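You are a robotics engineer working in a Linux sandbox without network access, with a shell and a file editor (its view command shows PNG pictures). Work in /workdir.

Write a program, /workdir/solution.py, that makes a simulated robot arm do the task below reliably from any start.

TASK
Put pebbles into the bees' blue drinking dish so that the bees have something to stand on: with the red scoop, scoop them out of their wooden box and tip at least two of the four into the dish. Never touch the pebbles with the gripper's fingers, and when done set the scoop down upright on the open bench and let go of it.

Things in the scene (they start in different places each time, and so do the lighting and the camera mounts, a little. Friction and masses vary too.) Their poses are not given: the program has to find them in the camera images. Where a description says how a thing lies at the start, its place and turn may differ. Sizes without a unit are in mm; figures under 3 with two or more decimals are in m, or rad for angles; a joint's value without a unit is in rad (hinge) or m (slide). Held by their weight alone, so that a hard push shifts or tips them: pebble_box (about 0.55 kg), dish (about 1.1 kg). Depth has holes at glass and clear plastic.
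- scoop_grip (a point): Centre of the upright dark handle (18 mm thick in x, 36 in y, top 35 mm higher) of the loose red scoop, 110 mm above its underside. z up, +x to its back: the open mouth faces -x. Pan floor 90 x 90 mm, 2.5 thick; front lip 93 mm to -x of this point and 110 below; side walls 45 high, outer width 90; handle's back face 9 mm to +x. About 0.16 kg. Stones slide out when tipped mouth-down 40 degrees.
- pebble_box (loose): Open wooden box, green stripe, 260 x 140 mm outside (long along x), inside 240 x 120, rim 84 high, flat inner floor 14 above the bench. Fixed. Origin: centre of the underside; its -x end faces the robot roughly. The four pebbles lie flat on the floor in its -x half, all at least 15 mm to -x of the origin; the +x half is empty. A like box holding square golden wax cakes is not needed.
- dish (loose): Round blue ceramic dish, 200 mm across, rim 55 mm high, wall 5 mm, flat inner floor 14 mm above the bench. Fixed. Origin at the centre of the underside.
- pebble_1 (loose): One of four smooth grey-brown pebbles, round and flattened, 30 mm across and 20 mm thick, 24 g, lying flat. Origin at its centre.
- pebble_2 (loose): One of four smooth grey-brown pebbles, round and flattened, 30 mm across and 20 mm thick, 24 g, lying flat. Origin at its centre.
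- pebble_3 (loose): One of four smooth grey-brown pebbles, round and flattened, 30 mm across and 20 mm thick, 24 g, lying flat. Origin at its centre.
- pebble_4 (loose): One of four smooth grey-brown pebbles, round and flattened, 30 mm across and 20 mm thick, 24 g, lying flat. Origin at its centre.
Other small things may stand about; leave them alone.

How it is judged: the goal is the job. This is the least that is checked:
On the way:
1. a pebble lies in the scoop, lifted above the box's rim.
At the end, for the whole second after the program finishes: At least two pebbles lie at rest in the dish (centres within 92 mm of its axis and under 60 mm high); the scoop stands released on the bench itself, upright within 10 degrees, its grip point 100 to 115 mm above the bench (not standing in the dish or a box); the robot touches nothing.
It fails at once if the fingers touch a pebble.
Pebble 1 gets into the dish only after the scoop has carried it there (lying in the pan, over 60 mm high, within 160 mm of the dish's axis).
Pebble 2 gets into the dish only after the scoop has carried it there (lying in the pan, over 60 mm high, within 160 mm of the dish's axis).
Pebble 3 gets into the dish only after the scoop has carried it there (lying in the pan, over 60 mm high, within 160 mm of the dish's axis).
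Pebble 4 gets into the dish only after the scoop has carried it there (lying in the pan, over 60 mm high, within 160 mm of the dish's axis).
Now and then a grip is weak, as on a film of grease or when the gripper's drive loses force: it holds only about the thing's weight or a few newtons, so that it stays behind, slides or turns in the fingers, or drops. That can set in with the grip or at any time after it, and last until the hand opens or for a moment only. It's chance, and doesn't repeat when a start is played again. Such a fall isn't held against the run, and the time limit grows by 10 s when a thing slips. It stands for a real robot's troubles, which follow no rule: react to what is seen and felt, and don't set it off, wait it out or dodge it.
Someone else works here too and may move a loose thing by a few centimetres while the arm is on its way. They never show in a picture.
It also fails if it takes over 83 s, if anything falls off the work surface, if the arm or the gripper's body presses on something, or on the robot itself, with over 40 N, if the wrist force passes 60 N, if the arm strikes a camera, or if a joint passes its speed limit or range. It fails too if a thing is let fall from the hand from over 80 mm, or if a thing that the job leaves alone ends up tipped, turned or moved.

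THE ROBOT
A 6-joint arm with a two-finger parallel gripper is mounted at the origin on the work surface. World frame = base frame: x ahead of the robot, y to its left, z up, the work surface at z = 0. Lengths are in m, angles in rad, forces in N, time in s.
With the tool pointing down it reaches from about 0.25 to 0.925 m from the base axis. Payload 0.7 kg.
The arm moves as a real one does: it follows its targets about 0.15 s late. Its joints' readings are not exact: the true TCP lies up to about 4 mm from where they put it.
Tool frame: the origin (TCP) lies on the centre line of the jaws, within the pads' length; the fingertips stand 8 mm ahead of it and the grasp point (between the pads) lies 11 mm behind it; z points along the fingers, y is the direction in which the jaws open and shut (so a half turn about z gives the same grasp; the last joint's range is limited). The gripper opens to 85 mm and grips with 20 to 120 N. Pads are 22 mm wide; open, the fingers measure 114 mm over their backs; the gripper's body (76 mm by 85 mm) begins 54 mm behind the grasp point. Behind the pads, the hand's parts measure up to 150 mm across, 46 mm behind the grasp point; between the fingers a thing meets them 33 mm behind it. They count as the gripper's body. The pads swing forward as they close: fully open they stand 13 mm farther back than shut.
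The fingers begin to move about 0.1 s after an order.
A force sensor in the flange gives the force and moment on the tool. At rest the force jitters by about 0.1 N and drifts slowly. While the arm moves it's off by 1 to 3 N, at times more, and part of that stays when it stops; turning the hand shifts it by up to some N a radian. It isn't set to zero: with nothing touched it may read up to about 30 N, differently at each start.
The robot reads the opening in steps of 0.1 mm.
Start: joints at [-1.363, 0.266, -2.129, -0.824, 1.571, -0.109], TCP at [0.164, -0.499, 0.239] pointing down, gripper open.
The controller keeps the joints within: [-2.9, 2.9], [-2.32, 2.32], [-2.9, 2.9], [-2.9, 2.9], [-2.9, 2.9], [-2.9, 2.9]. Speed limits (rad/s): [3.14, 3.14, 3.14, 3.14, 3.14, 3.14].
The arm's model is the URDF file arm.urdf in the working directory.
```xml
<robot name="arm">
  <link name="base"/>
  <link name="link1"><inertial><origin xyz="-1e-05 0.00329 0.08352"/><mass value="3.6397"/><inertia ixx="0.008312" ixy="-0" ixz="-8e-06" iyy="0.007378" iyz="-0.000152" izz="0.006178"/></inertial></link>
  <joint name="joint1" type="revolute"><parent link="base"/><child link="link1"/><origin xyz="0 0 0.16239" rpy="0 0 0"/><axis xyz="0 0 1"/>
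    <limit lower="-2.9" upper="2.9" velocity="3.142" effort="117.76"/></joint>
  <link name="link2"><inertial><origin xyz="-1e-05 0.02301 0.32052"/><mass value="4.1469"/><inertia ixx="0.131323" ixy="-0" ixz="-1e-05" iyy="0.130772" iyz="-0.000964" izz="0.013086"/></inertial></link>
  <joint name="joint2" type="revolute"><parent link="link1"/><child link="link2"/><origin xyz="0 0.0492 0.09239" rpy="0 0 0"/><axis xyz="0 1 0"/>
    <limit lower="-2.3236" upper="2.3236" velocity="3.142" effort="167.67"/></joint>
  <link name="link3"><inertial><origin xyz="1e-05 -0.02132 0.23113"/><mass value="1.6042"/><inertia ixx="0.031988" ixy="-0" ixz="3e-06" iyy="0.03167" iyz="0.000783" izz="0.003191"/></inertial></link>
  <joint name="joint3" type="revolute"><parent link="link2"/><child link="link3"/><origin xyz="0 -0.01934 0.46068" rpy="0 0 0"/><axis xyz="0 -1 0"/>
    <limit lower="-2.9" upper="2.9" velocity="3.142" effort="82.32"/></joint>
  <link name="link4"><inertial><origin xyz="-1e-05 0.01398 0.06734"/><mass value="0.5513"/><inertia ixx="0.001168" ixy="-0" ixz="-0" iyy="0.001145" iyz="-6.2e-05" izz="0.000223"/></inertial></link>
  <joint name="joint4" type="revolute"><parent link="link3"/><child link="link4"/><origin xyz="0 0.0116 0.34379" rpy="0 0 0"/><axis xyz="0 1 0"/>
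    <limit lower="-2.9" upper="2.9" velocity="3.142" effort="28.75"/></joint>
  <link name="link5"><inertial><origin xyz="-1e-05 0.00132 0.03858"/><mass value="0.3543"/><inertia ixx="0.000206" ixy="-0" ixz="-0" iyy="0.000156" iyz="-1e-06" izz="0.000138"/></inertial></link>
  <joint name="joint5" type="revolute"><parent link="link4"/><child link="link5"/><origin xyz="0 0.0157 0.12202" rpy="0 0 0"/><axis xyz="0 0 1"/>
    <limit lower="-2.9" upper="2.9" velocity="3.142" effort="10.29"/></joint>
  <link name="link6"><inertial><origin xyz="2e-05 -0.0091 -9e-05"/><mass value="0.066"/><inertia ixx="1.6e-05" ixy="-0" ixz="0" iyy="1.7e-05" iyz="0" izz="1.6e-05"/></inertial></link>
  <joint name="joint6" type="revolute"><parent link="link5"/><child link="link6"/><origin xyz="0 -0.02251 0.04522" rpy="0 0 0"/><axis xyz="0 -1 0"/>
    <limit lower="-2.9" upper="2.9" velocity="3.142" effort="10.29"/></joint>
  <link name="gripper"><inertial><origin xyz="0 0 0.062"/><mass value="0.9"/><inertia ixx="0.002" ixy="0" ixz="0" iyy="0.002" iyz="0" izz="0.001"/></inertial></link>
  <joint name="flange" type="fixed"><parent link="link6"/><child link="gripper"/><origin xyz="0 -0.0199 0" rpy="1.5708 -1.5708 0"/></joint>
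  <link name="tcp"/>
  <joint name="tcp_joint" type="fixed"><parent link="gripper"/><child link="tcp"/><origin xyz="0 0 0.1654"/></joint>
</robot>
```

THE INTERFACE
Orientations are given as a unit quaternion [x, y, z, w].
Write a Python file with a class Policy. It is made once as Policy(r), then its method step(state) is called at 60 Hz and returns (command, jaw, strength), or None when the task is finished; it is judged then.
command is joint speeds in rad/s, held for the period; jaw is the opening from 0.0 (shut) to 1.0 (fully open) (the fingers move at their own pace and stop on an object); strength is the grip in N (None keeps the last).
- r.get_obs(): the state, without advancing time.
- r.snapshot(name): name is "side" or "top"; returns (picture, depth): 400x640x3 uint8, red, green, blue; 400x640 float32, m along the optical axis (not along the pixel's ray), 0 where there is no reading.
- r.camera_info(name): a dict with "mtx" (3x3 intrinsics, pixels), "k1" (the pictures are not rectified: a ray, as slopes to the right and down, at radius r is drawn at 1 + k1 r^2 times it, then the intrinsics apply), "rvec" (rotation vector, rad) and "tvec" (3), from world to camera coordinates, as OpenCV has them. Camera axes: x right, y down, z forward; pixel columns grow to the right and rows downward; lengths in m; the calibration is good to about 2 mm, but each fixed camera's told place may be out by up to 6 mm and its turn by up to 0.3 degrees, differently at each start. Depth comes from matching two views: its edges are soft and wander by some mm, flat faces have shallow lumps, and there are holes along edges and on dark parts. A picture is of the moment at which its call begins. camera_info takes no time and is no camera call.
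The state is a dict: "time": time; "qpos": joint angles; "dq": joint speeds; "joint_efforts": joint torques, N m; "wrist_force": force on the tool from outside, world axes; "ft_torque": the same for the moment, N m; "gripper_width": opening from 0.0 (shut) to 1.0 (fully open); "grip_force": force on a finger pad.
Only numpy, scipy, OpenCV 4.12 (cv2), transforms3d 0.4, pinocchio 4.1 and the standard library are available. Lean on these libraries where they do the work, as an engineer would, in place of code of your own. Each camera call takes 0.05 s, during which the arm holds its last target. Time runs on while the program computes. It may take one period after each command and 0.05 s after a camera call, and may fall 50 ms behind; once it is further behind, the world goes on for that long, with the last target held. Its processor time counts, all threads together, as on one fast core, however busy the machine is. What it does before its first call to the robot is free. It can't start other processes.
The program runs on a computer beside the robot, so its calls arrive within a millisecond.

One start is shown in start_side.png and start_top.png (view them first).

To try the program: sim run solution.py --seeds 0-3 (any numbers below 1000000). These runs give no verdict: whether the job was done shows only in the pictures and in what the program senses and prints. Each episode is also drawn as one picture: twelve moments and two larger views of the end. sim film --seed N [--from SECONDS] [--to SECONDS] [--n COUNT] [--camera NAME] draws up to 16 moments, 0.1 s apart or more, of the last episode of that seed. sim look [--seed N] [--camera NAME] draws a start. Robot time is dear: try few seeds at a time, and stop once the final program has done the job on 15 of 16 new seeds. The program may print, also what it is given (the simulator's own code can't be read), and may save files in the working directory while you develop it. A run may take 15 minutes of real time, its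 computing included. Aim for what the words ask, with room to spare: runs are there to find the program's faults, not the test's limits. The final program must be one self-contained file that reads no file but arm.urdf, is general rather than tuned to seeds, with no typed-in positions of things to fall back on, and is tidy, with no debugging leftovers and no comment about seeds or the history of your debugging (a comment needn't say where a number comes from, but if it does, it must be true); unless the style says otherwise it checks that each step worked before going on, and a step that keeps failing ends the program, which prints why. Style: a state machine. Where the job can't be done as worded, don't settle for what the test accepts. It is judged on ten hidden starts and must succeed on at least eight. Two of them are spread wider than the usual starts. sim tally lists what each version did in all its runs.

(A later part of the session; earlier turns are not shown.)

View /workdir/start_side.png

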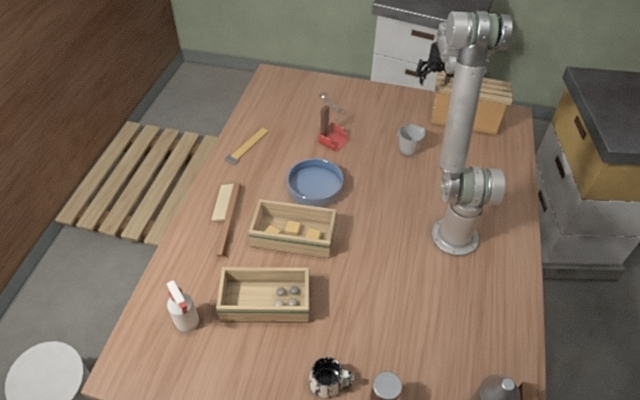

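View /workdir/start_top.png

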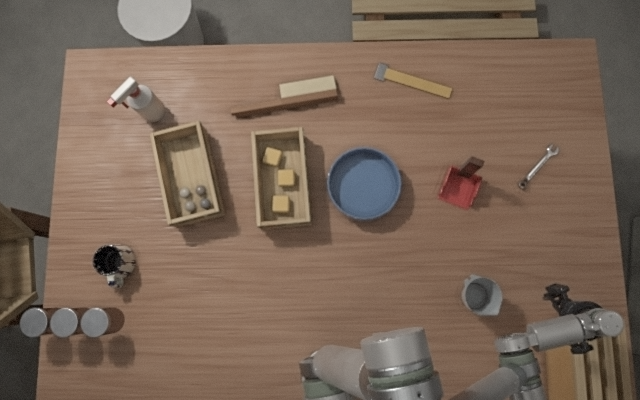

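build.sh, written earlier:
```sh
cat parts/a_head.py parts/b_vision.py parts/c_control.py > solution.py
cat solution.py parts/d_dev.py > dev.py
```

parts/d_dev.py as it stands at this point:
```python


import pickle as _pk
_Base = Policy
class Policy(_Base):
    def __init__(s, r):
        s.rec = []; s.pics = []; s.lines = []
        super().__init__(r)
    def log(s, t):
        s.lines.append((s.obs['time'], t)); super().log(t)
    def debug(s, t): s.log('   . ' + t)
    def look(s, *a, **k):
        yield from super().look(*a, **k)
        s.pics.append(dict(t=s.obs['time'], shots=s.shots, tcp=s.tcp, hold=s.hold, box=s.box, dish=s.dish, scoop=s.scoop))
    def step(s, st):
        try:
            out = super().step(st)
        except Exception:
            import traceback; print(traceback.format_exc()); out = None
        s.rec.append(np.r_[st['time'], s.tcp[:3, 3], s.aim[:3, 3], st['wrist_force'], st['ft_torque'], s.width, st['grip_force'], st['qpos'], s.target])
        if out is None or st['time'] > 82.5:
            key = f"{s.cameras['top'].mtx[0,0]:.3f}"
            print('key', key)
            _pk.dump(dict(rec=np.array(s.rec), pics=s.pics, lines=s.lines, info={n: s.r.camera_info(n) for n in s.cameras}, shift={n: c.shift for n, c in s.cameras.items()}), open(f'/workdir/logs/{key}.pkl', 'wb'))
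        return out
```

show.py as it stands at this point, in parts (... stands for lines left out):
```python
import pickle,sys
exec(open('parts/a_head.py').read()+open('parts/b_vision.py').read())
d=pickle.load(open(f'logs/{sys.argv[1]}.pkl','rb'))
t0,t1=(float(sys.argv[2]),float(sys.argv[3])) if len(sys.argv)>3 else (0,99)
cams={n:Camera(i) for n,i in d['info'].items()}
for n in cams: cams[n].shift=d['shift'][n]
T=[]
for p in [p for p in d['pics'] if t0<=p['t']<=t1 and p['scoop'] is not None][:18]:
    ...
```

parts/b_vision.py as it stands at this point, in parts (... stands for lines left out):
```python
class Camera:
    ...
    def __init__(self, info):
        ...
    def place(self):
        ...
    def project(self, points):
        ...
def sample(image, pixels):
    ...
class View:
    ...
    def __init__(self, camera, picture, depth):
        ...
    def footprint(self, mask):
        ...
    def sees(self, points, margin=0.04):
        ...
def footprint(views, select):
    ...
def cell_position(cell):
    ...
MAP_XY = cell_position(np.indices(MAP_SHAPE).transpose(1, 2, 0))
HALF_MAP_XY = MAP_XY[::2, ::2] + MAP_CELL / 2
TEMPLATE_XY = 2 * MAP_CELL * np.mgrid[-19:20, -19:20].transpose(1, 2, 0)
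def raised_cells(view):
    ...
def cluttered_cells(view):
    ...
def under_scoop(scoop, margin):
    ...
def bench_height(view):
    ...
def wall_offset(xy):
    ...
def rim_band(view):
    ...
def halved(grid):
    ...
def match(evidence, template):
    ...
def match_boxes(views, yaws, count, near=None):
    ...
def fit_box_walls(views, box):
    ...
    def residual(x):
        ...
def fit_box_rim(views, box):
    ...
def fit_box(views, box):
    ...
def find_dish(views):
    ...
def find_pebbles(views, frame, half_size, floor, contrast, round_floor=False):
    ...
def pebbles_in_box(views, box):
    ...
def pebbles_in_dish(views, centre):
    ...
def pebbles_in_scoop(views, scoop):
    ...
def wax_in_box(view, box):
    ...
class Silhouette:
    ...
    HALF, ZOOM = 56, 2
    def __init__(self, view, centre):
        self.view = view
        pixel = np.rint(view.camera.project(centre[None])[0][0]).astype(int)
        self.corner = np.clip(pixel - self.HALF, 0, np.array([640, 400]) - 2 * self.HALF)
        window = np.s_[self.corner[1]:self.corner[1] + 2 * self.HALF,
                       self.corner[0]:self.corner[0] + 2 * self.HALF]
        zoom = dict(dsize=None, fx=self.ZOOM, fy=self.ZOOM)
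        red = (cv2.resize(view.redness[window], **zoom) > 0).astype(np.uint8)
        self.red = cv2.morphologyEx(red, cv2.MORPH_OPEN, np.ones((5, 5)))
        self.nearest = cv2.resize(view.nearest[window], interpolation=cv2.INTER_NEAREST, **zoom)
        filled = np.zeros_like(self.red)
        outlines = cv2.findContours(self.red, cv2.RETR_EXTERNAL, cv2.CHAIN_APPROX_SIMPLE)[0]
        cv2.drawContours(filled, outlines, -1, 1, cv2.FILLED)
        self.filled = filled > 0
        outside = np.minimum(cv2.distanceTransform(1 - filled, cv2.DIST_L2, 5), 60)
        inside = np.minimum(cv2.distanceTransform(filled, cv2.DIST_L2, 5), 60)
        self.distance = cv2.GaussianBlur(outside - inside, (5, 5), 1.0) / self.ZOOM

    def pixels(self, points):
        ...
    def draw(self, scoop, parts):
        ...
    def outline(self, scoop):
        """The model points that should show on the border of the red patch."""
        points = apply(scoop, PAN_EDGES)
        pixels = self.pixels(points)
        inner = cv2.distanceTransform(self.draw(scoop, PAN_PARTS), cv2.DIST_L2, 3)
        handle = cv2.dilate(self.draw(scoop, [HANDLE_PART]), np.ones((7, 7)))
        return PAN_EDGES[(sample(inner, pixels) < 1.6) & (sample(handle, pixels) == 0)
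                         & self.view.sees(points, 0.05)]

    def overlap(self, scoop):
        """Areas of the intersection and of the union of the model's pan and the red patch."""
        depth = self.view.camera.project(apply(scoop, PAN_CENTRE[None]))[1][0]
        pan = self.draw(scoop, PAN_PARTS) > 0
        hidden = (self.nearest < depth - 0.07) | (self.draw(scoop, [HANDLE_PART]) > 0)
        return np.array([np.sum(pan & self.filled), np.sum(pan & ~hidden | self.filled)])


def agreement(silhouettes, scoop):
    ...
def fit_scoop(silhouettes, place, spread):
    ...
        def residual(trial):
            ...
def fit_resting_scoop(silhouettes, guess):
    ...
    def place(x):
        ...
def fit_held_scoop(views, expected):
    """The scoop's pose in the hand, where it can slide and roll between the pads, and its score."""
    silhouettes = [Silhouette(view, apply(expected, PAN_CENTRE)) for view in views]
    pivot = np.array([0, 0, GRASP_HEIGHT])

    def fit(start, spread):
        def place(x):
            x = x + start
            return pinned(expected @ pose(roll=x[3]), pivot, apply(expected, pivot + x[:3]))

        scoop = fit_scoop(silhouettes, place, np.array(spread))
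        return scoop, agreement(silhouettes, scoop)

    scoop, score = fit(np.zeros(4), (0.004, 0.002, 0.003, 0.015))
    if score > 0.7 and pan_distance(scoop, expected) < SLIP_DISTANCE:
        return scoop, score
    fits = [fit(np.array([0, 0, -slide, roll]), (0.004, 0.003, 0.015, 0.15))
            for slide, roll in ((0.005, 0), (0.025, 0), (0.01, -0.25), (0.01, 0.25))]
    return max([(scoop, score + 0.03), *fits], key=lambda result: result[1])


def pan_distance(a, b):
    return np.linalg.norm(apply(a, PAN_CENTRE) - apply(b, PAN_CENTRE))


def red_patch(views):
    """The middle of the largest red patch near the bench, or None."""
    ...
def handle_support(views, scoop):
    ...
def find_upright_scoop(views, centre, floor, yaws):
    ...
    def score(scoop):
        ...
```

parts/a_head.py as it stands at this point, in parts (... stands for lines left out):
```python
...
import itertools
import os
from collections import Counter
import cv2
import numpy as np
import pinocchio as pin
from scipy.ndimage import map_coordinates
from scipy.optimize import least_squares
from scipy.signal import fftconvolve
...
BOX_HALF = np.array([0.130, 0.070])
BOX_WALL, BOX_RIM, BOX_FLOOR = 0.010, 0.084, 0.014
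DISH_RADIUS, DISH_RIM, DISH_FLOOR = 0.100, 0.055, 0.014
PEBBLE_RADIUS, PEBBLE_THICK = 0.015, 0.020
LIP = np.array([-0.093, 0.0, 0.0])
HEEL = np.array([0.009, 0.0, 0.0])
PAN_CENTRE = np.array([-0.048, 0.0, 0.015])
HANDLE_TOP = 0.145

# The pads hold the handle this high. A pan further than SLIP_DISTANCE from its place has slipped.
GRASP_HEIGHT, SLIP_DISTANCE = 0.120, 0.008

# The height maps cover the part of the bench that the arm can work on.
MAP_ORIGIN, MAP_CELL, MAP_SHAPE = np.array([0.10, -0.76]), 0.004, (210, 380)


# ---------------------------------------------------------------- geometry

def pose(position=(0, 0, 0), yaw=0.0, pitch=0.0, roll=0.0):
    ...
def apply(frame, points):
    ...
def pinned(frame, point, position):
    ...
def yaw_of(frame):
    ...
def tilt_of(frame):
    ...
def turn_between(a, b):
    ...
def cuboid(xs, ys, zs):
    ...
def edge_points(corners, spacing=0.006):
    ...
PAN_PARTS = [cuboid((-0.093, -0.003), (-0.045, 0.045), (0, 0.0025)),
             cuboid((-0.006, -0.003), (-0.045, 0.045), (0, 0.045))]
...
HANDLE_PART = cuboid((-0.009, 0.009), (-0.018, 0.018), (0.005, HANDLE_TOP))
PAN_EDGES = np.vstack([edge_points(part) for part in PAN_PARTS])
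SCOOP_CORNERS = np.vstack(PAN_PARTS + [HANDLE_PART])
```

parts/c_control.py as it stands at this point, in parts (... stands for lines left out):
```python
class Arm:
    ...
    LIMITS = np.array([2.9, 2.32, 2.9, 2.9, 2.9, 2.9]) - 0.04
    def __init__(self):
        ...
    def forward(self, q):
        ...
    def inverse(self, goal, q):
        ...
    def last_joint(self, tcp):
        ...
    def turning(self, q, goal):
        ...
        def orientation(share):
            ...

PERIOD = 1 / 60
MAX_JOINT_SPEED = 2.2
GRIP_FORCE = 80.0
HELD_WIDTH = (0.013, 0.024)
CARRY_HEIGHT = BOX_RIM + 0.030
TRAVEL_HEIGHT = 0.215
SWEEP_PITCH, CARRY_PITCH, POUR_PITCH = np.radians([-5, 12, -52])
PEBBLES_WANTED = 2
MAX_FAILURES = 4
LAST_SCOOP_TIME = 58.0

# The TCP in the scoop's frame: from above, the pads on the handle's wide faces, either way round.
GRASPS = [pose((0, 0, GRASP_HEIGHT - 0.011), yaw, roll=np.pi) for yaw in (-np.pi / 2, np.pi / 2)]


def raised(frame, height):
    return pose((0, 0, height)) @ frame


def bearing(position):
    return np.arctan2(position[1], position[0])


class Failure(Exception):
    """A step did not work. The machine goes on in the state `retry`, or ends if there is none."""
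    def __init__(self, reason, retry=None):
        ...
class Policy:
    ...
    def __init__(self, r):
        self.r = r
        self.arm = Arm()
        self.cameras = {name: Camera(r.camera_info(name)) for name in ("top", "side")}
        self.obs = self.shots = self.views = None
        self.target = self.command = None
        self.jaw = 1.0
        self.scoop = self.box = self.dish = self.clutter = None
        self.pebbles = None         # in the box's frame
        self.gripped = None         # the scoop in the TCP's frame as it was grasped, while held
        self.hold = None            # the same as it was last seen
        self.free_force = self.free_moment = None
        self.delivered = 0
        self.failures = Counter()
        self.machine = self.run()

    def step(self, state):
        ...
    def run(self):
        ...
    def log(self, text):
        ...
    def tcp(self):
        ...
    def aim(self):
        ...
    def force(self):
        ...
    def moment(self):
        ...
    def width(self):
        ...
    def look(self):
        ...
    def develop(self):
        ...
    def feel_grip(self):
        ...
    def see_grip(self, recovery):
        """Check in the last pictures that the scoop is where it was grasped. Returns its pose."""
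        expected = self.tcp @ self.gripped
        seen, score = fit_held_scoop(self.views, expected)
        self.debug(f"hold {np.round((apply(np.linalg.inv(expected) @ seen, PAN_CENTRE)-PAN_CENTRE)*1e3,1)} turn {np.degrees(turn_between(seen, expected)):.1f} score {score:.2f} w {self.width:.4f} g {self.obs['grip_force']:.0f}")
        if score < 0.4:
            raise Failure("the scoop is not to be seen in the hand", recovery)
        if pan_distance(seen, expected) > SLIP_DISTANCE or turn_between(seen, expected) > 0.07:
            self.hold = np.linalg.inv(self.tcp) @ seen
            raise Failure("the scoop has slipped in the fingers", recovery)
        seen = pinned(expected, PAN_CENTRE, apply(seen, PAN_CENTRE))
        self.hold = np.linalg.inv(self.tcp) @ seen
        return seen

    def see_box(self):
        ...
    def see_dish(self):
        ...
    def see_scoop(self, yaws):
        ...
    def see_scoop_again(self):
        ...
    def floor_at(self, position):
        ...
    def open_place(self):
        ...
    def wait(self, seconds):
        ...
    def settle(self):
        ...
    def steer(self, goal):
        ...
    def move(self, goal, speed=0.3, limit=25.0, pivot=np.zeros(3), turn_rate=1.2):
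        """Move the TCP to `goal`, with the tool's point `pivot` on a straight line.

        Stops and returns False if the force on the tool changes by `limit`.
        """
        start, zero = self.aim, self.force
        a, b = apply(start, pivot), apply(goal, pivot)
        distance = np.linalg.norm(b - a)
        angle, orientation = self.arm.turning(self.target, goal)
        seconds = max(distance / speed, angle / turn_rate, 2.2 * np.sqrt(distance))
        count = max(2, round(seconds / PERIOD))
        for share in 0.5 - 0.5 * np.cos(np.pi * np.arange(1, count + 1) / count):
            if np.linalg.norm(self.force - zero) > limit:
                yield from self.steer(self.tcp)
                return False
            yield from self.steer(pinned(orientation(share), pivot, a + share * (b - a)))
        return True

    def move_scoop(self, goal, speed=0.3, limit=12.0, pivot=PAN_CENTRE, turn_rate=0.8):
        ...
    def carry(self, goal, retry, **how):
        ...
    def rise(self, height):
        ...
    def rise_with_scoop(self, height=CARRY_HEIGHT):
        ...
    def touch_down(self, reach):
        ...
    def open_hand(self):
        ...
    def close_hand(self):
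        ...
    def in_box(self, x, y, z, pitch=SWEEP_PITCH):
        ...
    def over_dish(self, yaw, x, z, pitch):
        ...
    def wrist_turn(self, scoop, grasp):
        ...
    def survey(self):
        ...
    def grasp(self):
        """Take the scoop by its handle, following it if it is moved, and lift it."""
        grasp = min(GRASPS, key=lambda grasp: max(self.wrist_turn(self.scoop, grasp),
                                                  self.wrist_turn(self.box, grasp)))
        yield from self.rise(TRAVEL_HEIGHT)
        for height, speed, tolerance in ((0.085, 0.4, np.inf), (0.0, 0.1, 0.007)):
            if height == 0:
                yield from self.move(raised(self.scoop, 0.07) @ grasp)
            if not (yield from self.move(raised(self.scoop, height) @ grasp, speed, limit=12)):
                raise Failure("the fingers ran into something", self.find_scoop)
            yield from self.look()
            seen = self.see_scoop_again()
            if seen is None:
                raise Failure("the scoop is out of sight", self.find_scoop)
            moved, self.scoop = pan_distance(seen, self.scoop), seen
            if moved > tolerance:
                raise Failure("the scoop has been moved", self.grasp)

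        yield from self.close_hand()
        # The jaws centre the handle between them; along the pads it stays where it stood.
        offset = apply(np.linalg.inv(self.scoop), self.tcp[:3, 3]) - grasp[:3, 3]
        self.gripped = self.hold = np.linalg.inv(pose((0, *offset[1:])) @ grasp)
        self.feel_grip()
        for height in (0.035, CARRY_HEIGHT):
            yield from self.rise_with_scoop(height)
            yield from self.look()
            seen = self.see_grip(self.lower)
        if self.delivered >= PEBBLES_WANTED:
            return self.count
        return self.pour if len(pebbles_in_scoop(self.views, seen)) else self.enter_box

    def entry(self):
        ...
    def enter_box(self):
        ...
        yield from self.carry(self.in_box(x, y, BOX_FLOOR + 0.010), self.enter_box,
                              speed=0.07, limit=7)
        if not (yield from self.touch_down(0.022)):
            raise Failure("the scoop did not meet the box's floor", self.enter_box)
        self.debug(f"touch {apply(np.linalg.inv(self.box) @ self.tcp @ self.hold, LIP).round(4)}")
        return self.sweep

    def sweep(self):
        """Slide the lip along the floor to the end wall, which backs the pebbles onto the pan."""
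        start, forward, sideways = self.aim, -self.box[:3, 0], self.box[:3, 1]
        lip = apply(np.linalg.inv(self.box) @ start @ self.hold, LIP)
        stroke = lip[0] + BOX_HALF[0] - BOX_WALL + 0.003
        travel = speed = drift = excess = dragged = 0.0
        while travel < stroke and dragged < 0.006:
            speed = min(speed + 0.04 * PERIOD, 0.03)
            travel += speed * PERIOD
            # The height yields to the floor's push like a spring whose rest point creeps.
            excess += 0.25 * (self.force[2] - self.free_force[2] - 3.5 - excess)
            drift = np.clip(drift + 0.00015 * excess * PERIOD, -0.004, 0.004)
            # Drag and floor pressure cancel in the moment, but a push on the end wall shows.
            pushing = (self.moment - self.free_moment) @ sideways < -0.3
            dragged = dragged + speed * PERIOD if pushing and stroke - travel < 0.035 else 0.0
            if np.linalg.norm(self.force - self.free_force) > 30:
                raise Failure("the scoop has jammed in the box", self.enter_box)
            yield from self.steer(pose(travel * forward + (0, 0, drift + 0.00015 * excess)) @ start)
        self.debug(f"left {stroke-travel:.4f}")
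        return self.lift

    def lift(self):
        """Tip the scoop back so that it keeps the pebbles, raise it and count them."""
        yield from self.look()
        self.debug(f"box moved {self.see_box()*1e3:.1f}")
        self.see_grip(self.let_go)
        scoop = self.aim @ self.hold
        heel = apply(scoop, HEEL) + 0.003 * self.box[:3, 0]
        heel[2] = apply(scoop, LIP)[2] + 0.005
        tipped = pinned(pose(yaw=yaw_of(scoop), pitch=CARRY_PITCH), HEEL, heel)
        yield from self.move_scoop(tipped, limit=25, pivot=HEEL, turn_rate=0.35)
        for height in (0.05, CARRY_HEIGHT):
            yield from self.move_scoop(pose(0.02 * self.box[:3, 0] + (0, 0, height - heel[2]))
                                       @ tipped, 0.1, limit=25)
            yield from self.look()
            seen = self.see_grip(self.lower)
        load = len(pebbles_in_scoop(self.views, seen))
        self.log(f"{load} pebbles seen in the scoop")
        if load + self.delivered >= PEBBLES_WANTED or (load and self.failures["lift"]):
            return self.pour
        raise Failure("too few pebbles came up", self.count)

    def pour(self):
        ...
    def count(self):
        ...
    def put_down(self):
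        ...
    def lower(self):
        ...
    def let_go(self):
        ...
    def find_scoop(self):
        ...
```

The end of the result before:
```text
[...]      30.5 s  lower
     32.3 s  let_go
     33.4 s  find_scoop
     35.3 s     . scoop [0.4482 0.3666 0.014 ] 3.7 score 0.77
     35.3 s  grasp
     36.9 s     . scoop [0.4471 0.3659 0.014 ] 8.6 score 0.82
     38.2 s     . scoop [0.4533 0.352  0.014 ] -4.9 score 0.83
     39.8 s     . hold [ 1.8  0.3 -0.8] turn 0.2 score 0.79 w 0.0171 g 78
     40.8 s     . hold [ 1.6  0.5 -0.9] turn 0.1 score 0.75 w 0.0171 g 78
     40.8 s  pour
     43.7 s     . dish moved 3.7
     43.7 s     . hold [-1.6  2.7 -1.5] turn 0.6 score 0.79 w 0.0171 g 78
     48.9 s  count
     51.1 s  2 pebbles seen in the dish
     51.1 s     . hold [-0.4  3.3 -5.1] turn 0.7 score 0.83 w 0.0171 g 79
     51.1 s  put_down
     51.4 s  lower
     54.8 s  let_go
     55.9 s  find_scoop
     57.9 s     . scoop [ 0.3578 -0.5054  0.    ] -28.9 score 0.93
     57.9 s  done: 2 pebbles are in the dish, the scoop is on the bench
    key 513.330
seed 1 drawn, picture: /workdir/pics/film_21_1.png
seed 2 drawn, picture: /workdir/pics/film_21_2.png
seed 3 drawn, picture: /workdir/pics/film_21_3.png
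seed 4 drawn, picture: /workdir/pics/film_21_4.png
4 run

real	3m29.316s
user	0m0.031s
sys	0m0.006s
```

```bash
cd /workdir; ls -la logs; ulimit -f; sim film --seed 3 --from 19.6 --to 20.1 --n 2 --camera top; sim film --seed 4 --from 19.7 --to 20.2 --n 2 --camera top; sim film --seed 1 --from 36.5 --to 37.2 --n 2 --camera top
```

```text
total 65544
drwxr-xr-x 2 agent agent     4096 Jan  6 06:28 .
drwxr-xr-x 6 agent agent     4096 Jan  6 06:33 ..
-rw-r--r-- 1 agent agent 67108864 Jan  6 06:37 513.330.pkl
unlimited
picture: /workdir/pics/part_1_3.png
picture: /workdir/pics/part_2_4.png
picture: /workdir/pics/part_3_1.png
```

```bash
cd /workdir; python -c "
import cv2,numpy as np
I=[cv2.imread(f'pics/{n}.png') for n in ('part_1_3','part_2_4','part_3_1')]
print(I[0].shape)
cv2.imwrite('z.png',cv2.resize(np.vstack([i[:,:600] for i in I]),None,fx=2.2,fy=2.2,interpolation=cv2.INTER_CUBIC))"; python -c "import mujoco"; pip list 2>/dev/null
```

View /workdir/z.png

```text
(450, 1200, 3)
```

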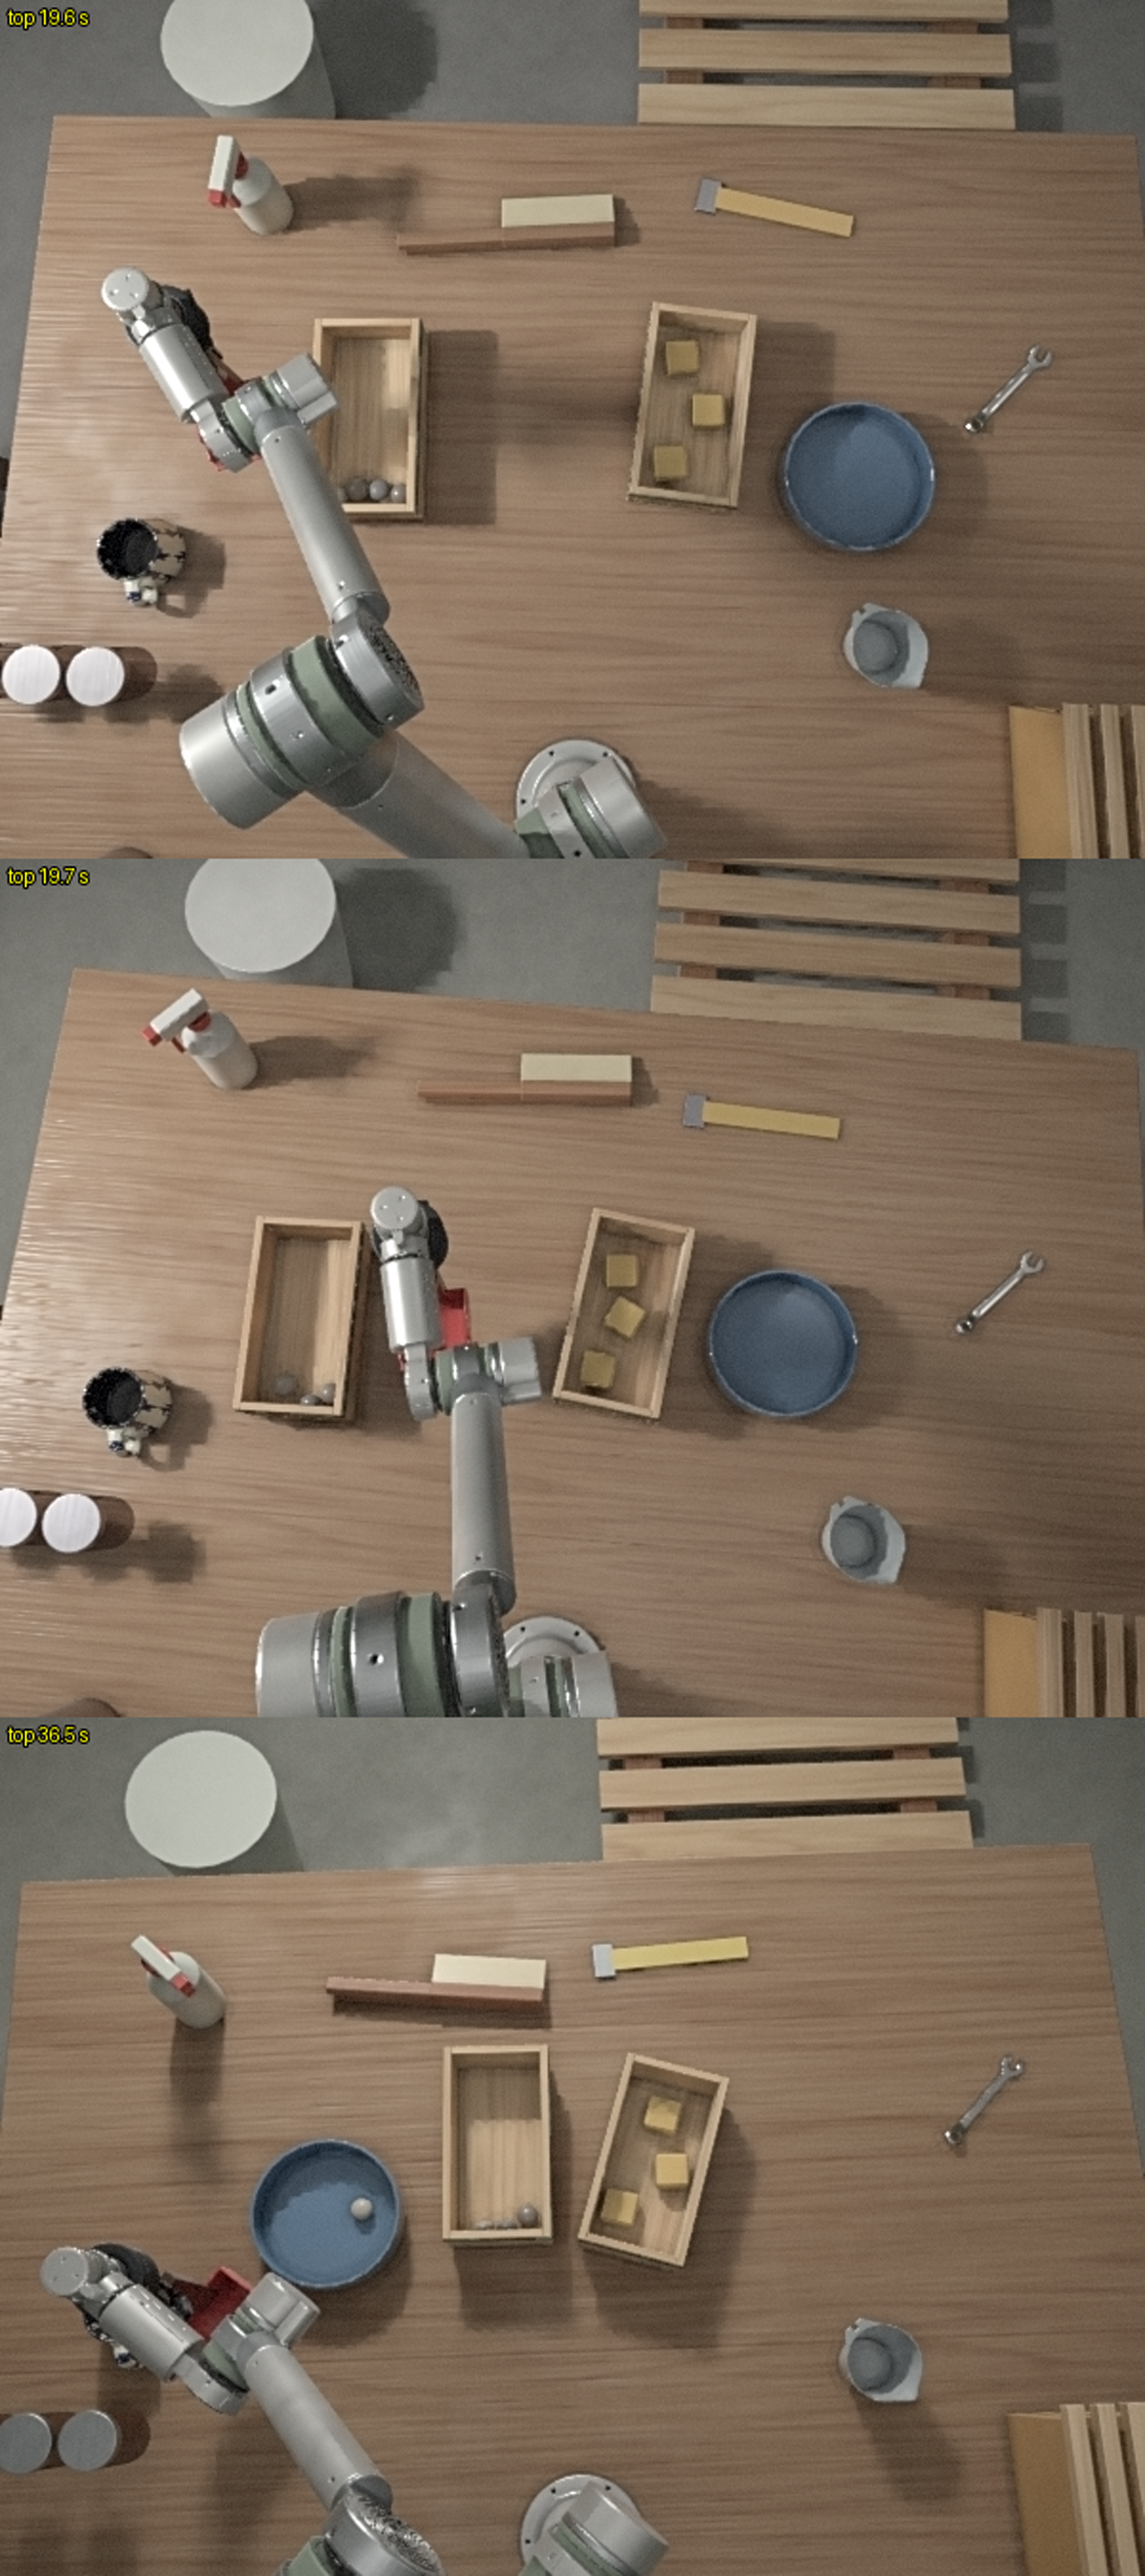

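```bash
cd /workdir; python -c "import mujoco; print(mujoco.__version__)"; echo rc $?
```

```text
3.10.0
rc 0
```

```bash
cd /workdir; cat > toy.py <<'E'
"""My own rough model of the sweep, from the sizes in the task text."""
import mujoco, numpy as np, sys
from multiprocessing import Pool
def build(rng):
    mu_p=rng.uniform(.25,.6); mu_s=rng.uniform(.25,.45); mu_t=rng.uniform(.25,.45)
    P=[(x+rng.uniform(-.004,.004),y+rng.uniform(-.004,.004)) for x,y in((-.086,-.019),(-.086,.019),(-.046,-.022),(-.046,.022))]
    peb=''.join(f'<body pos="{x} {y} .024"><freejoint/><geom type="ellipsoid" size=".015 .015 .01" mass=".024" friction="{mu_p} .002 .0001" condim="4"/></body>' for x,y in P)
    f=f'friction="{mu_s}"'
    sc=f'<geom type="box" pos=".045 0 .00125" size=".045 .045 .00125" {f}/><geom type="box" pos=".0885 0 .0225" size=".0015 .045 .0225" {f}/>'
    for s in(-1,1): sc+=f'<geom type="box" pos=".06 {s*.0435} .0235" size=".03 .0015 .0215" {f}/><geom type="box" pos=".019 {s*.0435} .013" size=".011 .0015 .011" {f}/>'
    g='friction=".25"'
    xml=f'''<mujoco><option timestep=".001" cone="elliptic" impratio="5" integrator="implicitfast"/><default><geom solref=".005 1"/></default><worldbody>
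<geom type="plane" size="1 1 1" friction="{mu_t}"/>
<body name="box"><freejoint/><geom type="box" pos="0 0 .007" size=".13 .07 .007" mass=".25" {g}/>
<geom type="box" pos="-.125 0 .049" size=".005 .07 .035" mass=".05" {g}/><geom type="box" pos=".125 0 .049" size=".005 .07 .035" mass=".05" {g}/>
<geom type="box" pos="0 .065 .049" size=".12 .005 .035" mass=".1" {g}/><geom type="box" pos="0 -.065 .049" size=".12 .005 .035" mass=".1" {g}/></body>
<body name="scoop" gravcomp="1"><joint name="x" type="slide" axis="1 0 0" armature="3"/><joint name="y" type="slide" axis="0 1 0" armature="3"/><joint name="z" type="slide" axis="0 0 1" armature="3"/><joint name="w" axis="0 0 1" armature=".05"/><joint name="p" axis="0 1 0" armature=".05"/>{sc}</body>{peb}</worldbody>
<actuator><position joint="x" kp="6000" kv="280"/><position joint="y" kp="6000" kv="280"/><position joint="z" kp="3000" kv="200"/><position joint="w" kp="150" kv="6"/><position joint="p" kp="150" kv="6"/></actuator></mujoco>'''
    return mujoco.MjModel.from_xml_string(xml)
def trial(a):
    seed,o=a; rng=np.random.default_rng(seed); m=build(rng); d=mujoco.MjData(m)
    lane=o.get('lane',0)+rng.normal()*.0015; pitch=-np.radians(o.get('pitch',5)); yaw=np.radians(o.get('yaw',0)+rng.normal()*1); v=o.get('v',.03); xe=rng.normal()*.002
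    c=np.array([-.003,lane,.0142,yaw,pitch]); d.qpos[7:12]=c; c[2]=.014-.001+abs(.045*np.sin(yaw)*np.sin(pitch))*0; d.ctrl[:]=c; mujoco.mj_step(m,d,200)
    def go(goal,T,stop=False,wig=0):
        a=d.ctrl.copy(); n=int(T*100)
        for k in range(1,n+1):
            d.ctrl[:]=a+(goal-a)*k/n
            if wig: d.ctrl[1]+=wig*np.sin(2*np.pi*o.get('nw',2)*k/n)
            mujoco.mj_step(m,d,10)
            if stop and d.qpos[0]<-o.get('drag',.009): return
    if 'lane2' in o:
        g=d.ctrl.copy(); g[0]=o['x1']; go(g,abs(g[0]-d.ctrl[0])/v)
        g=d.ctrl.copy(); g[0]=o['x2']; g[1]=o['lane2']+lane-o.get('lane',0); go(g,max(abs(g[0]-d.ctrl[0]),abs(g[1]-d.ctrl[1]))/v)
    g=d.ctrl.copy(); g[0]=-.123+xe; go(g,abs(g[0]-d.ctrl[0])/v,True)
    if o.get('wig'):
        g=d.ctrl.copy(); g[0]-=o.get('wx',.004); go(g,1.5,wig=o['wig'])
    if o.get('flat'):
        g=d.ctrl.copy(); g[4]=0; g[2]=.0138; g[0]-=.002; go(g,.4)
    g=d.ctrl.copy(); back=np.radians(o.get('back',12)); g[4]=back; g[2]=.014+.102*np.sin(back)+.004; g[0]+=o.get('adv',.004); go(g,.9)
    g=d.ctrl.copy(); g[2]+=.1; g[0]+=.02; go(g,1); mujoco.mj_step(m,d,300)
    return int((d.qpos[12:].reshape(4,7)[:,2]>.07).sum()), -d.qpos[0]*1e3
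def run(opts,N=60):
    with Pool(4) as p:
        for o in opts:
            r=np.array(p.map(trial,[(s,o) for s in range(N)]))
            print(o,np.bincount(r[:,0].astype(int),minlength=5),'drag %.1f max %.1f'%(r[:,1].mean(),r[:,1].max()),flush=True)
if __name__=='__main__':
    run([{},{'lane':.011},{'lane':.006},{'pitch':1.5},{'pitch':12},{'v':.08},{'v':.15},{'adv':-.006},{'adv':-.012},{'adv':-.006,'lane':.011},{'wig':.008},{'yaw':7},{'back':20,'adv':-.006}])
E
time python toy.py
```

```text
{} [ 0  1 20  6 33] drag 6.8 max 15.2
{'lane': 0.011} [14 19  9  1 17] drag 8.6 max 14.1
{'lane': 0.006} [ 2  7 15  6 30] drag 6.9 max 15.1
{'pitch': 1.5} [ 0  0 13  0 47] drag 5.2 max 15.2
{'pitch': 12} [ 0  0 34  7 19] drag 8.7 max 15.0
{'v': 0.08} [ 0  0  4  0 56] drag 4.2 max 17.4
{'v': 0.15} [ 0  0  0  0 60] drag 3.2 max 7.6
{'adv': -0.006} [ 0  0  4  1 55] drag 9.4 max 13.0
{'adv': -0.012} [ 0  0  1  1 58] drag 13.4 max 18.8
{'adv': -0.006, 'lane': 0.011} [ 8 19  6  1 26] drag 11.1 max 16.6
{'wig': 0.008} [ 0  0  8 18 34] drag 8.4 max 16.8
{'yaw': 7} [ 0  0 14  4 42] drag 9.4 max 16.6
{'back': 20, 'adv': -0.006} [ 0  0  3  1 56] drag 9.3 max 13.0

real	2m31.050s
user	9m17.374s
sys	0m0.144s
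```

```bash
cd /workdir; python - <<'E'
s=open('toy.py').read()
s=s.replace("def build(rng):","def build(rng,o):").replace("mu_p=rng.uniform(.25,.6)","mu_p=rng.uniform(*o.get('mu',(.25,.6)))").replace("build(rng);","build(rng,o);")
s=s.replace("c[2]=.014-.001+","c[2]=.014+o.get('gap',-.001)+")
s=s.replace("g[0]=-.123+xe; go(g,abs(g[0]-d.ctrl[0])/v,True)","""g[0]=-.123+xe
    if o.get('cos'):
        a0=d.ctrl.copy(); n=int(o['cos']*100)
        for k in range(1,n+1): d.ctrl[:]=a0+(g-a0)*(.5-.5*np.cos(np.pi*k/n)); mujoco.mj_step(m,d,10)
        mujoco.mj_step(m,d,300)
    else: go(g,abs(g[0]-d.ctrl[0])/v,True)""")
s=s.replace('timestep=".001"','timestep=".001"')
s=s[:s.index("if __name__")]+'''if __name__=='__main__':
    for reg in ({'mu':(.15,.3)},{'mu':(.6,.9)},{'mu':(.25,.6),'gap':.001}):
        run([{**reg,**o} for o in ({},{'pitch':2,'cos':1.6},{'pitch':2,'cos':1.1},{'pitch':2,'cos':.8},{'pitch':2,'cos':1.1,'adv':-.005})],32)
'''
s=s.replace('friction=".25"','friction=".2"')
open('toy.py','w').write(s)
E
time python toy.py
```

```text
{'mu': (0.15, 0.3)} [ 0  2  0  0 30] drag 4.0 max 10.1
{'mu': (0.15, 0.3), 'pitch': 2, 'cos': 1.6} [ 0  0  0  0 32] drag 3.4 max 7.8
{'mu': (0.15, 0.3), 'pitch': 2, 'cos': 1.1} [ 0  0  0  0 32] drag 3.3 max 7.7
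{'mu': (0.15, 0.3), 'pitch': 2, 'cos': 0.8} [ 0  0  0  0 32] drag 3.4 max 7.7
{'mu': (0.15, 0.3), 'pitch': 2, 'cos': 1.1, 'adv': -0.005} [ 0  0  0  0 32] drag 7.8 max 12.1
{'mu': (0.6, 0.9)} [ 0  8 19  0  5] drag 15.3 max 18.2
{'mu': (0.6, 0.9), 'pitch': 2, 'cos': 1.6} [ 3  8  8  0 13] drag 17.2 max 30.7
{'mu': (0.6, 0.9), 'pitch': 2, 'cos': 1.1} [ 0  1 16  4 11] drag 18.0 max 28.2
{'mu': (0.6, 0.9), 'pitch': 2, 'cos': 0.8} [ 0  0 11  7 14] drag 14.6 max 26.8
{'mu': (0.6, 0.9), 'pitch': 2, 'cos': 1.1, 'adv': -0.005} [ 0  1 12  5 14] drag 22.6 max 37.0
{'mu': (0.25, 0.6), 'gap': 0.001} [ 1  0 14  0 17] drag 8.8 max 15.0
{'mu': (0.25, 0.6), 'gap': 0.001, 'pitch': 2, 'cos': 1.6} [ 0  0  1  3 28] drag 4.1 max 16.8
{'mu': (0.25, 0.6), 'gap': 0.001, 'pitch': 2, 'cos': 1.1} [ 0  0  0  1 31] drag 3.5 max 7.9
{'mu': (0.25, 0.6), 'gap': 0.001, 'pitch': 2, 'cos': 0.8} [ 0  0  0  0 32] drag 3.8 max 12.8
{'mu': (0.25, 0.6), 'gap': 0.001, 'pitch': 2, 'cos': 1.1, 'adv': -0.005} [ 0  0  0  0 32] drag 7.8 max 12.1

real	0m50.559s
user	3m8.577s
sys	0m0.242s
```

```bash
cd /workdir; rm logs/*; python - <<'E'
s=open('parts/d_dev.py').read()
a=s.index("            key =");
s=s[:a]+'''            key = f"{abs(s.cameras['top'].told_place[0])*1e6:.0f}"[-5:]
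            print('key', key)
            for i, p in enumerate(s.pics):
                _pk.dump(p, open(f'/workdir/logs/{key}_{i}.pic', 'wb'))
            _pk.dump(dict(rec=np.array(s.rec), n=len(s.pics), lines=s.lines, info={n: s.r.camera_info(n) for n in s.cameras}, shift={n: c.shift for n, c in s.cameras.items()}), open(f'/workdir/logs/{key}.pkl', 'wb'))
        return out
'''
s=s.replace("hold=s.hold,","hold=s.hold, gripped=s.gripped,")
open('parts/d_dev.py','w').write(s)
s=open('show.py').read()
s=s.replace("t0,t1=","d['pics']=[pickle.load(open(f'logs/{sys.argv[1]}_{i}.pic','rb')) for i in range(d['n'])]\nt0,t1=")
open('show.py','w').write(s)

s=open('parts/b_vision.py').read()
a=s.index("        filled = np.zeros_like(self.red)"); b=s.index("        outside = ")
s=s[:a]+'''        filled, hull = np.zeros_like(self.red), np.zeros_like(self.red)
        outlines = cv2.findContours(self.red, cv2.RETR_EXTERNAL, cv2.CHAIN_APPROX_SIMPLE)[0]
        outlines = [outline for outline in outlines if cv2.contourArea(outline) > 80]
        if outlines:
            cv2.drawContours(filled, outlines, -1, 1, cv2.FILLED)
            cv2.fillConvexPoly(hull, cv2.convexHull(np.vstack(outlines)), 1)
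        self.filled = filled > 0
        # Bays in the red patch may be pebbles, so they say nothing about the pan.
        self.bays = cv2.morphologyEx(hull - filled, cv2.MORPH_OPEN, np.ones((7, 7))) > 0
'''+s[b:]
s=s.replace("""        handle = cv2.dilate(self.draw(scoop, [HANDLE_PART]), np.ones((7, 7)))
        return PAN_EDGES[(sample(inner, pixels) < 1.6) & (sample(handle, pixels) == 0)""","""        covered = cv2.dilate(self.draw(scoop, [HANDLE_PART]) | self.bays, np.ones((7, 7)))
        return PAN_EDGES[(sample(inner, pixels) < 1.6) & (sample(covered, pixels) == 0)""")
s=s.replace("(self.draw(scoop, [HANDLE_PART]) > 0)\n","(self.draw(scoop, [HANDLE_PART]) > 0) | self.bays\n")
s=s.replace("if score > 0.7 and pan_distance(scoop, expected) < SLIP_DISTANCE:","if score > 0.75 and slip_distance(scoop, expected) < 0.005:")
s=s.replace("score + 0.03), *fits], key=lambda result: result[1])","score), *fits],\n               key=lambda result: result[1] + 0.04 * (result[0] is scoop))")
s=s.replace('''def pan_distance(a, b):''','''def slip_distance(scoop, expected):
    """How far the pan is from its expected place in the plane of the pads."""
    return np.linalg.norm((apply(np.linalg.inv(expected) @ scoop, PAN_CENTRE) - PAN_CENTRE)[1:])


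def pan_distance(a, b):''')
open('parts/b_vision.py','w').write(s)

s=open('parts/a_head.py').read()
s=s.replace("""
# The pads hold the handle this high. A pan further than SLIP_DISTANCE from its place has slipped.
GRASP_HEIGHT, SLIP_DISTANCE = 0.120, 0.008
""","GRASP_HEIGHT = 0.120\n")
open('parts/a_head.py','w').write(s)

s=open('parts/c_control.py').read()
s=s.replace("if pan_distance(seen, expected) > SLIP_DISTANCE or turn_between(seen, expected) > 0.07:","if slip_distance(seen, expected) > 0.010 or turn_between(seen, expected) > 0.08:")
s=s.replace("np.radians([-5, 12, -52])","np.radians([-3, 12, -52])")
a=s.index("    def sweep(self)"); b=s.index("    def lift(self)")
s=s[:a]+'''    def sweep(self):
        """Slide the lip along the floor to the end wall, which backs the pebbles onto the pan.

        A creep takes up the joints' friction. The stroke itself is brisk, since a slow one
        only spreads the pebbles along the wall.
        """
        start, forward = self.aim, -self.box[:3, 0]
        lip = apply(np.linalg.inv(self.box) @ start @ self.hold, LIP)
        creep, stroke = 0.014, lip[0] + BOX_HALF[0] - BOX_WALL + 0.003
        travels = np.concatenate([np.linspace(0, creep, round(1.0 / PERIOD)),
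                                  creep + (stroke - creep) * eased(1.0),
                                  np.full(round(0.3 / PERIOD), stroke)])
        drift = excess = 0.0
        for travel in travels:
            # The height yields to the floor's push like a spring whose rest point creeps.
            excess += 0.25 * (self.force[2] - self.free_force[2] - 5.0 - excess)
            drift = np.clip(drift + 0.00015 * excess * PERIOD, -0.004, 0.004)
            if np.linalg.norm(self.force - self.free_force) > 35:
                raise Failure("the scoop has jammed in the box", self.enter_box)
            yield from self.steer(pose(travel * forward + (0, 0, drift + 0.00015 * excess)) @ start)
        return self.lift

'''+s[b:]
s=s.replace('''        count = max(2, round(seconds / PERIOD))
        for share in 0.5 - 0.5 * np.cos(np.pi * np.arange(1, count + 1) / count):''','''        for share in eased(seconds):''')
s=s.replace('''def bearing(''','''def eased(seconds):
    """The share of a smooth motion that is done after each period."""
    count = max(2, round(seconds / PERIOD))
    return 0.5 - 0.5 * np.cos(np.pi * np.arange(1, count + 1) / count)


def bearing(''')
s=s.replace("return self.pour if len(pebbles_in_scoop(self.views, seen)) else self.enter_box","return self.pour if self.swept and len(pebbles_in_scoop(self.views, seen)) else self.enter_box")
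s=s.replace("        self.delivered = 0\n","        self.swept = False\n        self.delivered = 0\n").replace("        drift = excess = 0.0\n","        self.swept = True\n        drift = excess = 0.0\n")
s=s.replace("apply(scoop, HEEL) + 0.003 * self.box[:3, 0]","apply(scoop, HEEL)")
open('parts/c_control.py','w').write(s)
E
sh build.sh; time sim run dev.py --seeds 3-6
```

```text
seed 3: ran (35.89 s, 1.09 s of it while the program computed)
  peaks (forces smoothed over 0.04 s; joint_speed as a share of its limit): {'wrist_N': 12.8, 'joint_speed': 0.41}; upsets: ['scoop was moved 25 mm at 2.4 s']
  printed:
      0.1 s  survey
      0.2 s     . scoop [0.5382 0.0478 0.    ] 4.7 score 0.91
      0.2 s     . box [0.507 0.289] -0 dish [ 0.432 -0.37   0.   ] pebbles [[-86.0, -22.0], [-82.0, 20.0], [-46.0, -24.0], [-44.0, 24.0]]
      0.2 s  grasp
      3.6 s     . scoop [0.5258 0.0703 0.    ] 3.2 score 0.88
      5.1 s     . scoop [0.5256 0.0682 0.    ] 6.2 score 0.88
      6.8 s     . hold [-0.6 -0.4 -2.2] turn 0.1 score 0.88 w 0.0171 g 78
      7.9 s     . hold [-1.4  2.4 -0.8] turn 0.2 score 0.89 w 0.0171 g 78
      7.9 s  enter_box
      9.3 s     . box moved 1.0
      9.3 s     . hold [ 0.   2.  -0.1] turn 0.4 score 0.87 w 0.0171 g 78
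     12.1 s     . touch [-0.0031  0.0004  0.014 ]
     12.1 s  sweep
     14.4 s  lift
     14.5 s     . box moved 1.9
     14.5 s     . hold [-1.   1.4 -0.1] turn 0.3 score 0.73 w 0.0171 g 78
     16.2 s     . hold [-3.9  2.9 -1.5] turn 0.5 score 0.88 w 0.0171 g 78
     17.2 s     . hold [ 0.3  1.6 -3.3] turn 0.2 score 0.91 w 0.0171 g 78
     17.2 s  4 pebbles seen in the scoop
     17.2 s  pour
     19.9 s     . dish moved 0.3
     19.9 s     . hold [ 0.3  5.4 -1. ] turn 0.7 score 0.92 w 0.0171 g 78
     25.1 s  count
     28.1 s  4 pebbles seen in the dish
     28.1 s     . hold [-3.3  4.8 -0.5] turn 0.6 score 0.88 w 0.0171 g 78
     28.1 s  put_down
     28.3 s  lower
     31.3 s  let_go
     32.4 s  find_scoop
     34.5 s     . scoop [0.3774 0.0272 0.    ] 1.5 score 0.93
     34.5 s  done: 4 pebbles are in the dish, the scoop is on the bench
    key 24851
seed 4: ran (34.73 s, 0.85 s of it while the program computed)
  peaks (forces smoothed over 0.04 s; joint_speed as a share of its limit): {'wrist_N': 11.87, 'joint_speed': 0.44}
  printed:
      0.1 s  survey
      0.2 s     . scoop [0.5335 0.1353 0.    ] 0.3 score 0.92
      0.2 s     . box [0.451 0.369] 2 dish [ 0.458 -0.28   0.   ] pebbles [[-82.0, -22.0], [-46.0, 22.0], [-46.0, -22.0], [-82.0, 20.0]]
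      0.2 s  grasp
      3.5 s     . scoop [0.534  0.1326 0.    ] -4.3 score 0.92
      4.9 s     . scoop [0.5345 0.1336 0.    ] -1.6 score 0.93
      6.5 s     . hold [-2.9  0.1 -2.1] turn 0.1 score 0.92 w 0.0173 g 77
      7.6 s     . hold [-2.9  3.2 -0.4] turn 0.5 score 0.93 w 0.0173 g 77
      7.6 s  enter_box
      9.0 s     . box moved 1.3
      9.0 s     . hold [-1.   0.4  0.2] turn 0.4 score 0.90 w 0.0173 g 77
     11.7 s     . touch [-0.003   0.0005  0.0141]
     11.7 s  sweep
     14.0 s  lift
     14.2 s     . box moved 3.6
     14.2 s     . hold [-1.6  0.8  1.5] turn 0.1 score 0.70 w 0.0173 g 77
     15.8 s     . hold [-4.9  1.2 -0.4] turn 0.2 score 0.86 w 0.0173 g 77
     16.9 s     . hold [-2.   0.8 -1.3] turn 0.0 score 0.91 w 0.0173 g 77
     16.9 s  4 pebbles seen in the scoop
     16.9 s  pour
     19.4 s     . dish moved 2.3
     19.4 s     . hold [-6.2  3.2 -0.5] turn 0.6 score 0.90 w 0.0173 g 77
     24.6 s  count
     26.8 s  4 pebbles seen in the dish
     26.8 s     . hold [-3.7  0.4 -1.9] turn 0.1 score 0.93 w 0.0173 g 78
     26.8 s  put_down
     27.1 s  lower
     30.1 s  let_go
     31.2 s  find_scoop
     33.3 s     . scoop [ 0.3862 -0.5556  0.    ] -27.5 score 0.92
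     33.3 s  done: 4 pebbles are in the dish, the scoop is on the bench
    key 02051
seed 5: ran (28.38 s, 1.17 s of it while the program computed)
  peaks (forces smoothed over 0.04 s; joint_speed as a share of its limit): {'wrist_N': 12.72, 'joint_speed': 0.37}
  printed:
      0.1 s  survey
      0.2 s     . scoop [ 0.462  -0.1021  0.    ] 14.1 score 0.93
      0.2 s     . box [ 0.499 -0.367] -4 dish [0.527 0.101 0.   ] pebbles [[-82.0, -24.0], [-44.0, -24.0], [-50.0, 24.0], [-86.0, 16.0]]
      0.2 s  grasp
      2.6 s     . scoop [ 0.4618 -0.0991  0.    ] 14.4 score 0.74
      4.0 s     . scoop [ 0.4614 -0.0993  0.    ] 14.4 score 0.86
      5.7 s     . hold [-2.9  0.  -1. ] turn 0.0 score 0.86 w 0.0171 g 78
      6.8 s     . hold [-2.6 -1.3 -1.9] turn 0.1 score 0.91 w 0.0171 g 78
      6.8 s  enter_box
      8.3 s     . box moved 1.0
      8.3 s     . hold [-1.7 -1.2  0.2] turn 0.2 score 0.91 w 0.0171 g 78
     11.1 s     . touch [-0.0033 -0.0025  0.0145]
     11.1 s  sweep
     13.4 s  lift
     13.5 s     . box moved 20.4
     13.5 s     . hold [  0.8 -12.3  -8.9] turn 7.9 score 0.80 w 0.0171 g 79
     13.5 s  lift failed: the scoop has slipped in the fingers
     13.5 s  let_go
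     14.6 s  find_scoop
     16.6 s     . scoop [ 0.4761 -0.3793  0.014 ] -6.1 score 0.84
     16.6 s  grasp
     18.2 s     . scoop [ 0.4713 -0.3796  0.014 ] -7.3 score 0.82
     19.6 s     . scoop [ 0.4707 -0.3792  0.014 ] -6.4 score 0.81
     21.2 s     . hold [ 0.4  3.1 -1.4] turn 0.8 score 0.86 w 0.0169 g 81
     22.2 s     . hold [-0.9  9.5 -3.4] turn 5.1 score 0.94 w 0.0167 g 86
     22.2 s  grasp failed: the scoop has slipped in the fingers
     22.2 s  lower
     23.8 s  let_go
     24.9 s  find_scoop
     26.8 s     . scoop [ 0.4672 -0.3827  0.014 ] -9.2 score 0.59
     26.8 s  find_scoop failed: the scoop does not stand
     26.8 s  giving up, because the scoop does not stand
    key 11273
seed 6: ran (32.77 s, 0.71 s of it while the program computed)
  peaks (forces smoothed over 0.04 s; joint_speed as a share of its limit): {'wrist_N': 12.64, 'joint_speed': 0.49}
  printed:
      0.1 s  survey
      0.2 s     . scoop [0.5821 0.1474 0.    ] 11.6 score 0.92
      0.2 s     . box [ 0.513 -0.097] 1 dish [ 0.416 -0.322  0.   ] pebbles [[-86.0, -20.0], [-46.0, -20.0], [-82.0, 20.0], [-48.0, 26.0]]
      0.2 s  grasp
      2.9 s     . scoop [0.5831 0.1465 0.    ] 6.0 score 0.91
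      4.2 s     . scoop [0.5829 0.1466 0.    ] 6.5 score 0.90
      5.9 s     . hold [-1.5  1.   0.1] turn 0.1 score 0.91 w 0.0171 g 78
      7.0 s     . hold [-3.5  4.4 -0.4] turn 0.6 score 0.93 w 0.0171 g 78
      7.0 s  enter_box
      8.4 s     . box moved 1.0
      8.4 s     . hold [-3.2  2.  -0.9] turn 0.0 score 0.90 w 0.0171 g 78
     11.3 s     . touch [-0.0031  0.0018  0.0126]
     11.3 s  sweep
     13.6 s  lift
     13.8 s     . box moved 0.6
     13.8 s     . hold [ 0.  0. -0.] turn 0.0 score 0.49 w 0.0171 g 78
     15.4 s     . hold [-1.6  0.3 -0.6] turn 0.3 score 0.84 w 0.0171 g 78
     16.5 s     . hold [-1.7  1.8 -1.8] turn 0.0 score 0.90 w 0.0171 g 78
     16.5 s  4 pebbles seen in the scoop
     16.5 s  pour
     17.9 s     . dish moved 0.6
     17.9 s     . hold [-2.5  4.1 -3.3] turn 0.5 score 0.91 w 0.0171 g 78
     23.2 s  count
     24.8 s  4 pebbles seen in the dish
     24.8 s     . hold [-6.2  3.2 -1.9] turn 0.6 score 0.90 w 0.0171 g 80
     24.8 s  put_down
     24.9 s  lower
     28.0 s  let_go
     29.0 s  find_scoop
     31.4 s     . scoop [ 0.6701 -0.2865  0.    ] -12.0 score 0.94
     31.4 s  done: 4 pebbles are in the dish, the scoop is on the bench
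    key 38147
seed 3 drawn, picture: /workdir/pics/film_25_3.png
seed 4 drawn, picture: /workdir/pics/film_25_4.png
seed 5 drawn, picture: /workdir/pics/film_25_5.png
seed 6 drawn, picture: /workdir/pics/film_25_6.png
4 run

real	2m19.330s
user	0m0.043s
sys	0m0.007s
```

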